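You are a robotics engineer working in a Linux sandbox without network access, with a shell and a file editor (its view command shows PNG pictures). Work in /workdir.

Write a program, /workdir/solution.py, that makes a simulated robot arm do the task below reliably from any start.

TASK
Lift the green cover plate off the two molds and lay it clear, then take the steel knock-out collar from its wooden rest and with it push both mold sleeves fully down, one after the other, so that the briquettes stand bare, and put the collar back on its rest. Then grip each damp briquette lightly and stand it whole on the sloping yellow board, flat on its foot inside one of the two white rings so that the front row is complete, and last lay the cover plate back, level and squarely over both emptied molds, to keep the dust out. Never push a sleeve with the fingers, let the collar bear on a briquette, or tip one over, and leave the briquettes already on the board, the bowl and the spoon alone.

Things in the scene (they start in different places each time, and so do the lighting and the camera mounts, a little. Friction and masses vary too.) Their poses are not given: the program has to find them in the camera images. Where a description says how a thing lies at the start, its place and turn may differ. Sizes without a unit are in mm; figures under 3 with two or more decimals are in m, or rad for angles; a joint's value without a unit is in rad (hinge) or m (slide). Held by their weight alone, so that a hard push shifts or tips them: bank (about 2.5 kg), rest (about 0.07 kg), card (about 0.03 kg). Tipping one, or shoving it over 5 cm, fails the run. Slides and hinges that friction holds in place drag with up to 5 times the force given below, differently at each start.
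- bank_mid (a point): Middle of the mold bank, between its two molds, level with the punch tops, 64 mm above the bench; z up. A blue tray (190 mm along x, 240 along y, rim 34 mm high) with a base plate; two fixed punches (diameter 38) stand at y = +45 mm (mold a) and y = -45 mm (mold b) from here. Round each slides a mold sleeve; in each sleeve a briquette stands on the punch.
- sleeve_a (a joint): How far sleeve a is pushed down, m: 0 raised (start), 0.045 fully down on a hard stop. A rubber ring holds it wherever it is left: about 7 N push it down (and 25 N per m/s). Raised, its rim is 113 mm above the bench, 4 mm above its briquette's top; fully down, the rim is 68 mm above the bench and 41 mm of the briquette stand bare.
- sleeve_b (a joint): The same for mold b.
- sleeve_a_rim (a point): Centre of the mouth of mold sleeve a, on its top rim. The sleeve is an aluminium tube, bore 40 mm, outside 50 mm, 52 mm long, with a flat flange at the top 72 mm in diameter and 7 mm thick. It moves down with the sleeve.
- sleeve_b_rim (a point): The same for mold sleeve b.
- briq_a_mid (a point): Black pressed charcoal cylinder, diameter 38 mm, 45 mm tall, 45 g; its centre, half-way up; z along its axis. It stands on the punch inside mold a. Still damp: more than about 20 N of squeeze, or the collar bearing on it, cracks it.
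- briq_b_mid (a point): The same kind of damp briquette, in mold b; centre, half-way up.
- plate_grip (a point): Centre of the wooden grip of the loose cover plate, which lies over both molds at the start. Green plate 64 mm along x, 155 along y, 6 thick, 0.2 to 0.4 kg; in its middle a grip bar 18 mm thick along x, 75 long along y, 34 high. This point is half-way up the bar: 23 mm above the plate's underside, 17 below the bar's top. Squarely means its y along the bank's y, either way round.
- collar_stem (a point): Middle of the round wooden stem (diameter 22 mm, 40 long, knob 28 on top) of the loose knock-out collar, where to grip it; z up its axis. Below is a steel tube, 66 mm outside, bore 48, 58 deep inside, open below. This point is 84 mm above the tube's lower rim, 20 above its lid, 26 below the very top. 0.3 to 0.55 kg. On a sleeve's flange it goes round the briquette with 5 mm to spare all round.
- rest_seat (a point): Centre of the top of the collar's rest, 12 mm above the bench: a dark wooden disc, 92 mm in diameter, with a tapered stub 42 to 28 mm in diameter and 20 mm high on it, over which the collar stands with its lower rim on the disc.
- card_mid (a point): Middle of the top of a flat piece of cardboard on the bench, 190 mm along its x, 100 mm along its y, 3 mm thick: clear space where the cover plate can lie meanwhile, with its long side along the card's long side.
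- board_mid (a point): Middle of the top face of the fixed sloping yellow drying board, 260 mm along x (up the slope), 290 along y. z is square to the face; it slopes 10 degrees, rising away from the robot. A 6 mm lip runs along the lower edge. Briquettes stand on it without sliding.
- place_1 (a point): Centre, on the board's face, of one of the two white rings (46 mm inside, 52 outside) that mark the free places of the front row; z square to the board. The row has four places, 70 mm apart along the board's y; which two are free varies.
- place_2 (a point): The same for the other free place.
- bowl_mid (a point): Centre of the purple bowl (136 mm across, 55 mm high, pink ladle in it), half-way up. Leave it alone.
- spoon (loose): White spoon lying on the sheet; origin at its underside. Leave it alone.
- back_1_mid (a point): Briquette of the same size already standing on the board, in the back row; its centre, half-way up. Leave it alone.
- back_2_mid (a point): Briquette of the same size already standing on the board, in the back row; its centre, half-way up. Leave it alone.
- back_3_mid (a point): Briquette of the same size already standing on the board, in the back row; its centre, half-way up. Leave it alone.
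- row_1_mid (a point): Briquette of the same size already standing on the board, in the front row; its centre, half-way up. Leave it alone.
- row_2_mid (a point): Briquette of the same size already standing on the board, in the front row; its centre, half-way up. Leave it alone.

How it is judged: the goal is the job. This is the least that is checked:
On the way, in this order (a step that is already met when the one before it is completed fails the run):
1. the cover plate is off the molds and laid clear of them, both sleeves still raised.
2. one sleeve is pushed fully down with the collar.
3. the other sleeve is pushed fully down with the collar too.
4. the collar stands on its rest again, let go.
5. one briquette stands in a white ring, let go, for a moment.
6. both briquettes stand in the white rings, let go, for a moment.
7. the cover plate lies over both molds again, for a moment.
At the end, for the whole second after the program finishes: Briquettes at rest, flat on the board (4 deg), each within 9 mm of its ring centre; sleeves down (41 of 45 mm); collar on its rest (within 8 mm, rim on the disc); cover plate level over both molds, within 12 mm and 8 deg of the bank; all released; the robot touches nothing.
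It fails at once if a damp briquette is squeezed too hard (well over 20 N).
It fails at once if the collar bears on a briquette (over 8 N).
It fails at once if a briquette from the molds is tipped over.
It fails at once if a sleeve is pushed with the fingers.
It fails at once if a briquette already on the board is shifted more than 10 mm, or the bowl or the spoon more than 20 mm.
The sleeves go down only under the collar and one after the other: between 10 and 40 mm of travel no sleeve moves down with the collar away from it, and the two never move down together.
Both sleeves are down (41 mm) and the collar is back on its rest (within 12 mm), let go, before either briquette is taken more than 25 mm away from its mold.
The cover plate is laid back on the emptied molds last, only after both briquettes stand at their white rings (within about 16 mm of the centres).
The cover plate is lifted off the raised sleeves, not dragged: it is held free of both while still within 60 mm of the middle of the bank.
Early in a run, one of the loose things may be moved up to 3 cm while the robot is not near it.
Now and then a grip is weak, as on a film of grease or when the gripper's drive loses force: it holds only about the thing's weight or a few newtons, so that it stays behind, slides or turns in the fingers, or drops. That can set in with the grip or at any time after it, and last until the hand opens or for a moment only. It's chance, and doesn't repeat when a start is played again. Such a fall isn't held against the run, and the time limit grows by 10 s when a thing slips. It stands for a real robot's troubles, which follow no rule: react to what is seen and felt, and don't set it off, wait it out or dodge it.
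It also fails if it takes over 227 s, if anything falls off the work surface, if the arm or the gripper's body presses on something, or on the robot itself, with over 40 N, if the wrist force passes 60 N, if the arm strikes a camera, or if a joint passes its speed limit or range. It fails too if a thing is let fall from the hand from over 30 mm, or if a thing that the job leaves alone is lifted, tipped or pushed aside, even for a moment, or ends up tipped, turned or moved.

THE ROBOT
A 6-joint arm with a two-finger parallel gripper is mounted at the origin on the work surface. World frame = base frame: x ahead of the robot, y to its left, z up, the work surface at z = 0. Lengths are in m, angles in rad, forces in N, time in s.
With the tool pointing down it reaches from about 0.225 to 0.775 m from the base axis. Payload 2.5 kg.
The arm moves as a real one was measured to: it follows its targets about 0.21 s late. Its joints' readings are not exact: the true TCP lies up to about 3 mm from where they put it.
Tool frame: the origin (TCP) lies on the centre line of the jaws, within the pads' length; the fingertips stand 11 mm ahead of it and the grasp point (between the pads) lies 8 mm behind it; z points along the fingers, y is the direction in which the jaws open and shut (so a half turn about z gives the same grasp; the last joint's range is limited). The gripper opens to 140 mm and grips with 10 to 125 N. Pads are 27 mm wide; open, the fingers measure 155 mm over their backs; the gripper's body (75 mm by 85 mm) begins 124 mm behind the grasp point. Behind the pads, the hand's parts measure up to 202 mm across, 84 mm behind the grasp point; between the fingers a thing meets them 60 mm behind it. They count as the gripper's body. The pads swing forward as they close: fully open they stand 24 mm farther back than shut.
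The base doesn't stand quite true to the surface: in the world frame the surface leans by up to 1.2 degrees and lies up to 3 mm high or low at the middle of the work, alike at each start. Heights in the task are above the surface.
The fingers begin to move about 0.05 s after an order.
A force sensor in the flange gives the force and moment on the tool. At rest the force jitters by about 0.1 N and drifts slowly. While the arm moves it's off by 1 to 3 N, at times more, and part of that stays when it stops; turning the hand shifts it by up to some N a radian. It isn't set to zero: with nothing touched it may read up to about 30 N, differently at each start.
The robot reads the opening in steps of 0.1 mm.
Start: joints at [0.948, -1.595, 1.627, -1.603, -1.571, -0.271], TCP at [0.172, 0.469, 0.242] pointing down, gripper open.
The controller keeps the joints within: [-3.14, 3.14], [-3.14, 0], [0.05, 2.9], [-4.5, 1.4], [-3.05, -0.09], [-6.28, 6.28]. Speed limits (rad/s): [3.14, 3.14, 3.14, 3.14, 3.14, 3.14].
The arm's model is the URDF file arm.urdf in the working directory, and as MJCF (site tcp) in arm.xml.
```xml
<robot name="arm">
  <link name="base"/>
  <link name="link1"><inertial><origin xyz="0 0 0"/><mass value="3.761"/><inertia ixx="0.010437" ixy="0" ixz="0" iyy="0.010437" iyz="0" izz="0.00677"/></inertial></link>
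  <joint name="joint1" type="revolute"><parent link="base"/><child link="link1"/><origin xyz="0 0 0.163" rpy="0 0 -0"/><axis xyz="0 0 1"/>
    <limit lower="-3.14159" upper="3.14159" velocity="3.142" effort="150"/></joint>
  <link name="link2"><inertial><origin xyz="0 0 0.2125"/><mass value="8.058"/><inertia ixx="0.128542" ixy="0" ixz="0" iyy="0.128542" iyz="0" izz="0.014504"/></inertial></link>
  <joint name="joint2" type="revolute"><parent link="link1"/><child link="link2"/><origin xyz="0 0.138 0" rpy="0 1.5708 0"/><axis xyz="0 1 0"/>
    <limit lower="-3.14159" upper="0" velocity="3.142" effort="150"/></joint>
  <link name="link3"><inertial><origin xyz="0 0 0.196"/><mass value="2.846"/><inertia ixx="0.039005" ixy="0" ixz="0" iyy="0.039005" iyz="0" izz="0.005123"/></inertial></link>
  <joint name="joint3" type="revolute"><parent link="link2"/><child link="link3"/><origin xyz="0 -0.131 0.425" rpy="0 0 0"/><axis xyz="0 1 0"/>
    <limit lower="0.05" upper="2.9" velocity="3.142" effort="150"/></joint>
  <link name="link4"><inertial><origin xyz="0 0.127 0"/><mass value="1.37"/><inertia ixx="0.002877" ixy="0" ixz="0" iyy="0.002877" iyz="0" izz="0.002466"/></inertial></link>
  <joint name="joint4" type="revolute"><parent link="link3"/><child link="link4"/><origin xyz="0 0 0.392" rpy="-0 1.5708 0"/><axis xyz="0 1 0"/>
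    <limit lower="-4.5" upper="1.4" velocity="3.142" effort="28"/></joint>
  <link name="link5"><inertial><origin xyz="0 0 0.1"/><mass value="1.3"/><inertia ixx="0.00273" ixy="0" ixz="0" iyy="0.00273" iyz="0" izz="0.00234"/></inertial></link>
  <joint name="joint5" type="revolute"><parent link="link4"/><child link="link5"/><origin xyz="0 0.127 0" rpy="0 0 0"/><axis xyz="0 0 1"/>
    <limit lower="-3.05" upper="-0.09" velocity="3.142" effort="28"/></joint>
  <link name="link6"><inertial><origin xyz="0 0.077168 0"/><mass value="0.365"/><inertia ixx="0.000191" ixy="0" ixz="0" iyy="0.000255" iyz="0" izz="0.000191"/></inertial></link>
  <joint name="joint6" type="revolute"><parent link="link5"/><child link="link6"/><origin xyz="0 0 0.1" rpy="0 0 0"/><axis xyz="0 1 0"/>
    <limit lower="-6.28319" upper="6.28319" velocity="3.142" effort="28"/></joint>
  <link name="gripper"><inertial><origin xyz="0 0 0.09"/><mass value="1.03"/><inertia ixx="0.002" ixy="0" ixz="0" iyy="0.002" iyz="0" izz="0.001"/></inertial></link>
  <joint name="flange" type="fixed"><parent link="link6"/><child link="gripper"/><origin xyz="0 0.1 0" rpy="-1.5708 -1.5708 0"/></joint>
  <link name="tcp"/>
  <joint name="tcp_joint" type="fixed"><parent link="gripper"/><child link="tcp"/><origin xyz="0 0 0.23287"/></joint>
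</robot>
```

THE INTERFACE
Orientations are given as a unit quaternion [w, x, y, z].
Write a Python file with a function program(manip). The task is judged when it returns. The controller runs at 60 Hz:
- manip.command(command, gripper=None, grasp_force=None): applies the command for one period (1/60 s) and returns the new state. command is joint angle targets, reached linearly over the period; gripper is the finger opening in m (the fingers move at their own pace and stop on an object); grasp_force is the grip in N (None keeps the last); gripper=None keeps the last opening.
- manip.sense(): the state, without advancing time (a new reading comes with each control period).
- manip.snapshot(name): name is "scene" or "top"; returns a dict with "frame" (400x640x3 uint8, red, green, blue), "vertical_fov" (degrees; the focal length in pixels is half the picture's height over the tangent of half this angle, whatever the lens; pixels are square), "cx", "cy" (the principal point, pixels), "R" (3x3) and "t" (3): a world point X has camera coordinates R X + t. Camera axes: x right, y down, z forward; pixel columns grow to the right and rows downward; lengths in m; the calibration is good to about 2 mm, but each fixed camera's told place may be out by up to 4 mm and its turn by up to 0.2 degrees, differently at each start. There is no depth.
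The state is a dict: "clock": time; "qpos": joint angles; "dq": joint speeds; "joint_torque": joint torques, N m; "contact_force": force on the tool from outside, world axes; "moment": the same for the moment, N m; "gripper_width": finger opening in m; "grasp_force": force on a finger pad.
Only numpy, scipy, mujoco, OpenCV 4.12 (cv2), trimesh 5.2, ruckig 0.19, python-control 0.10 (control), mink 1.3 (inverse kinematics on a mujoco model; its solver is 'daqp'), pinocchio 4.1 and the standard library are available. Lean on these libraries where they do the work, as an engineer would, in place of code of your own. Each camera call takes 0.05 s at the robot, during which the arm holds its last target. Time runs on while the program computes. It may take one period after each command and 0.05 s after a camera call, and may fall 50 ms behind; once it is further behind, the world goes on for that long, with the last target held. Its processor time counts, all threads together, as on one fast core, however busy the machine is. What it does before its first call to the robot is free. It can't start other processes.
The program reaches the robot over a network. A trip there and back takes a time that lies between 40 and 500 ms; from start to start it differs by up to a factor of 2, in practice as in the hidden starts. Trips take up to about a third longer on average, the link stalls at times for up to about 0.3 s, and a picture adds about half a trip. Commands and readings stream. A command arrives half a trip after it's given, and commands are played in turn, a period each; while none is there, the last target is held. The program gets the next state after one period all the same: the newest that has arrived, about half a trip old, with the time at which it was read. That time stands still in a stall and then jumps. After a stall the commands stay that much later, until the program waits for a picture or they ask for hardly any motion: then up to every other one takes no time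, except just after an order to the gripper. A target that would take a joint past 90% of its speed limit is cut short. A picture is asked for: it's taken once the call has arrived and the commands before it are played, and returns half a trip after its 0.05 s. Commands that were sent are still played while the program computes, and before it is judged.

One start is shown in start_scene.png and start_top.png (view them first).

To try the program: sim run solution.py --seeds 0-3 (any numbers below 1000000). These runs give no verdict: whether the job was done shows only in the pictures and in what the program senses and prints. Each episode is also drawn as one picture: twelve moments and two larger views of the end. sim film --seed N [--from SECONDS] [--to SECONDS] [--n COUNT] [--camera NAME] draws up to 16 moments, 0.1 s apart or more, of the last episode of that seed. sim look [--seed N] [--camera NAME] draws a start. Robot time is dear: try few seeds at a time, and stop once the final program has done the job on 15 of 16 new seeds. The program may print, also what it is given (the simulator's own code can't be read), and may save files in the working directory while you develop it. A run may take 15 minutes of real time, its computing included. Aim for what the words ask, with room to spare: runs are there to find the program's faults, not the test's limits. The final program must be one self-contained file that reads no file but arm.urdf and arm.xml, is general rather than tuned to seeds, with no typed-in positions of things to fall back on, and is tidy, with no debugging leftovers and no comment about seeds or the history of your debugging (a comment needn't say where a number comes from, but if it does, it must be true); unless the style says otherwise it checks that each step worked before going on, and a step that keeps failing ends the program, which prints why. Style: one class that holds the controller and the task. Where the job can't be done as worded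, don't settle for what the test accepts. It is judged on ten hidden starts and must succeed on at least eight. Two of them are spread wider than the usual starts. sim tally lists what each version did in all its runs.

```bash
cd /workdir; ls -la; cat arm.xml; sim --help; nproc
```

View /workdir/start_scene.png

View /workdir/start_top.png

```text
total 724
drwxr-xr-x  3 agent agent   4096 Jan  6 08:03 .
drwxr-xr-x 23 root  root    4096 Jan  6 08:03 ..
-rw-r--r--  1 agent agent   2854 Jan  1  1970 arm.urdf
-rw-r--r--  1 agent agent   1910 Jan  1  1970 arm.xml
drwxr-xr-x  2 agent agent   4096 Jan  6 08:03 pics
-rw-r--r--  1 agent agent 350811 Jan  1  1970 start_scene.png
-rw-r--r--  1 agent agent 364856 Jan  1  1970 start_top.png
<mujoco model="arm">
  <compiler angle="radian" eulerseq="XYZ"/>
  <worldbody>
    <body name="link1" pos="0 0 0.163" euler="0 0 -0">
      <joint name="joint1" axis="0 0 1" range="-3.14159 3.14159" armature="2.92"/>
      <inertial pos="0 0 0" mass="3.761" fullinertia="0.010437 0.010437 0.00677 0 0 0"/>
      <body name="link2" pos="0 0.138 0" euler="0 1.5708 0">
        <joint name="joint2" axis="0 1 0" range="-3.14159 0" armature="2.93"/>
        <inertial pos="0 0 0.2125" mass="8.058" fullinertia="0.128542 0.128542 0.014504 0 0 0"/>
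        <body name="link3" pos="0 -0.131 0.425" euler="0 0 0">
          <joint name="joint3" axis="0 1 0" range="0.05 2.9" armature="2.59"/>
          <inertial pos="0 0 0.196" mass="2.846" fullinertia="0.039005 0.039005 0.005123 0 0 0"/>
          <body name="link4" pos="0 0 0.392" euler="-0 1.5708 0">
            <joint name="joint4" axis="0 1 0" range="-4.5 1.4" armature="0.304"/>
            <inertial pos="0 0.127 0" mass="1.37" fullinertia="0.002877 0.002877 0.002466 0 0 0"/>
            <body name="link5" pos="0 0.127 0" euler="0 0 0">
              <joint name="joint5" axis="0 0 1" range="-3.05 -0.09" armature="0.299"/>
              <inertial pos="0 0 0.1" mass="1.3" fullinertia="0.00273 0.00273 0.00234 0 0 0"/>
              <body name="link6" pos="0 0 0.1" euler="0 0 0">
                <joint name="joint6" axis="0 1 0" range="-6.28319 6.28319" armature="0.292"/>
                <inertial pos="0 0.077168 0" mass="0.365" fullinertia="0.000191 0.000255 0.000191 0 0 0"/>
                <body name="gripper" pos="0 0.1 0" euler="-1.5708 -1.5708 0">
                  <inertial pos="0 0 0.090" mass="1.03" diaginertia="0.002 0.002 0.001"/>
                  <site name="tcp" pos="0 0 0.23287"/>
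                </body>
              </body>
            </body>
          </body>
        </body>
      </body>
    </body>
  </worldbody>
</mujoco>usage: sim [-h] {run,look,film,tally} ...

positional arguments:
  {run,look,film,tally}

options:
  -h, --help            show this help message and exit
4
```

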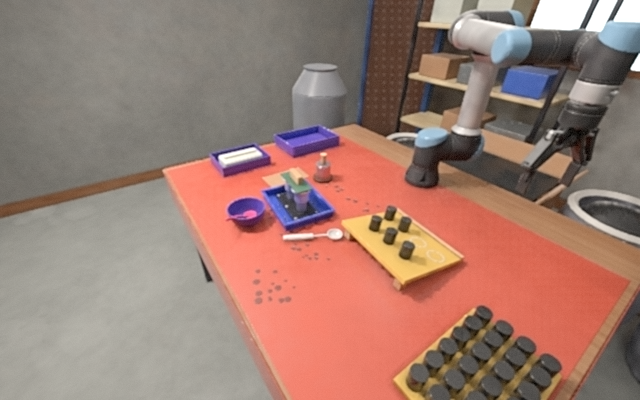

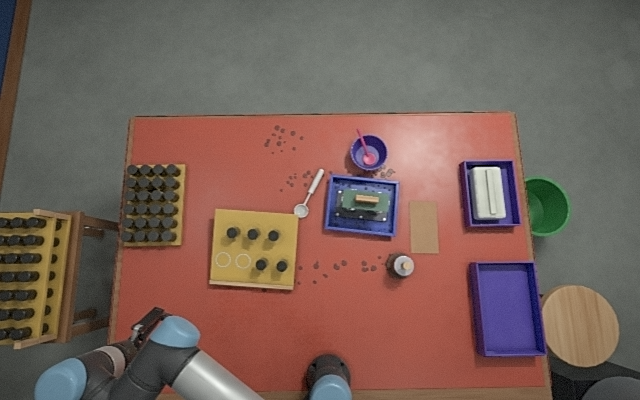

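```bash
cd /workdir; for c in run look film tally; do sim $c --help; done; ls pics; which python python3; python3 -c "import cv2,mujoco,scipy,matplotlib;print(mujoco.__version__)"; lscpu | head -20
```

```text
usage: sim run [-h] [--seeds SEEDS] [--film] program

positional arguments:
  program

options:
  -h, --help     show this help message and exit
  --seeds SEEDS
  --film
usage: sim look [-h] [--seed SEED] [--camera CAMERA]

options:
  -h, --help       show this help message and exit
  --seed SEED
  --camera CAMERA
usage: sim film [-h] [--seed SEED] [--from START] [--to STOP] [--n N]
                [--camera CAMERA]

options:
  -h, --help       show this help message and exit
  --seed SEED
  --from START
  --to STOP
  --n N
  --camera CAMERA
usage: sim tally [-h] [program]

positional arguments:
  program

options:
  -h, --help  show this help message and exit
/bin/python
/bin/python3
3.10.0
bash: lscpu: command not found
```

```bash
cd /workdir; mkdir -p dev data; cat > dev/collect.py <<'E'
import pickle, time, os, numpy as np
def program(manip):
    s=manip.sense(); print(s)
    out={'s':s,'top':[],'scene':[]}
    for i in range(3):
        for n in ('top','scene'):
            out[n].append(manip.snapshot(n)); print(n, manip.sense()['clock'])
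    for n in ('top','scene'):
        print({k:v for k,v in out[n][0].items() if k!='frame'})
    k=len([f for f in os.listdir('data') if f.startswith('c')])
    pickle.dump(out,open('data/c_%d.pkl'%int(abs(out['top'][0]['t'][0])*1e7),'wb'))
E
time sim run dev/collect.py --seeds 0-1; ls -la data pics
```

```text
seed 0: ran (2.18 s)
  peaks (forces smoothed over 0.04 s; joint_speed as a share of its limit): {'wrist_N': 0.03, 'joint_speed': 0.0}
  printed:
    {'clock': 0.0, 'qpos': array([ 0.947676, -1.594512,  1.627236, -1.603488, -1.5708  , -0.271344]), 'dq': array([ 0.00125999, -0.0007811 , -0.00270126, -0.00114192, -0.00188127,
           -0.00024539]), 'joint_torque': array([ 2.75669208e-01, -2.27548005e+01, -2.37083130e+01, -2.65501463e+00,
            1.20944942e-02,  5.50135769e-03]), 'contact_force': array([  4.48829532,   8.37213823, -14.0071049 ]), 'moment': array([ 0.20626015, -0.26153222, -0.08926917]), 'grasp_force': 0.0, 'gripper_width': 0.139995}
    top 0.1167
    scene 0.2583
    top 0.4083
    scene 0.55
    top 0.7
    scene 0.8417
    {'vertical_fov': 60.75839151269789, 'cx': 317.1161675798329, 'cy': 199.54382951297836, 'R': array([[ 0.01232386, -0.99990441,  0.00626895],
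           [-0.98401523, -0.01324145, -0.17759136],
           [ 0.17765739, -0.00398013, -0.98408435]]), 't': array([0.00458926, 0.58168553, 1.1576056 ])}
    {'vertical_fov': 70.13733628070361, 'cx': 317.97814767419345, 'cy': 202.79806976062545, 'R': array([[-0.78625936,  0.61787738, -0.00487498],
           [ 0.37010597,  0.46461899, -0.80445681],
           [-0.49479066, -0.63431596, -0.59399113]]), 't': array([ 0.44046981, -0.13601415,  1.31627732])}
seed 1: ran (2.22 s)
  peaks (forces smoothed over 0.04 s; joint_speed as a share of its limit): {'wrist_N': 0.03, 'joint_speed': 0.0}
  printed:
    {'clock': 0.0, 'qpos': array([ 0.9477  , -1.594488,  1.6272  , -1.603512, -1.5708  , -0.271284]), 'dq': array([-0.00053657,  0.00048535, -0.00231809, -0.00016879,  0.003118  ,
            0.00202145]), 'joint_torque': array([ 2.78661643e-01, -2.27728958e+01, -2.37014832e+01, -2.65296532e+00,
            2.73432730e-02,  1.28320031e-02]), 'contact_force': array([ 1.17647522, -8.16276271, -3.61681467]), 'moment': array([-0.08075089,  0.03627103, -0.09402029]), 'grasp_force': 0.0, 'gripper_width': 0.139995}
    top 0.1167
    scene 0.2667
    top 0.425
    scene 0.575
    top 0.725
    scene 0.8833
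    {'vertical_fov': 60.75839151269789, 'cx': 317.1161675798329, 'cy': 199.54382951297836, 'R': array([[ 0.01377151, -0.99933941,  0.03363161],
           [-0.98308586, -0.01967539, -0.18208532],
           [ 0.18262676, -0.03055517, -0.98270741]]), 't': array([-0.00959938,  0.58635795,  1.13843658])}
    {'vertical_fov': 70.13733628070361, 'cx': 317.97814767419345, 'cy': 202.79806976062545, 'R': array([[-0.80940165,  0.58653976, -0.02898422],
           [ 0.37268122,  0.47488931, -0.79723826],
           [-0.45384764, -0.65608784, -0.60296855]]), 't': array([ 0.47528273, -0.15169359,  1.29995507])}
2 run
data:
total 9016
drwxr-xr-x 2 agent agent    4096 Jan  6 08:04 .
drwxr-xr-x 6 agent agent    4096 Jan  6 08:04 ..
-rw-r--r-- 1 agent agent 4610170 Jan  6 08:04 c_45892.pkl
-rw-r--r-- 1 agent agent 4610170 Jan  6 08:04 c_95993.pkl

pics:
total 8
drwxr-xr-x 2 agent agent 4096 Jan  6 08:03 .
drwxr-xr-x 6 agent agent 4096 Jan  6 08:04 ..

real	0m15.018s
user	0m0.063s
sys	0m0.033s
```

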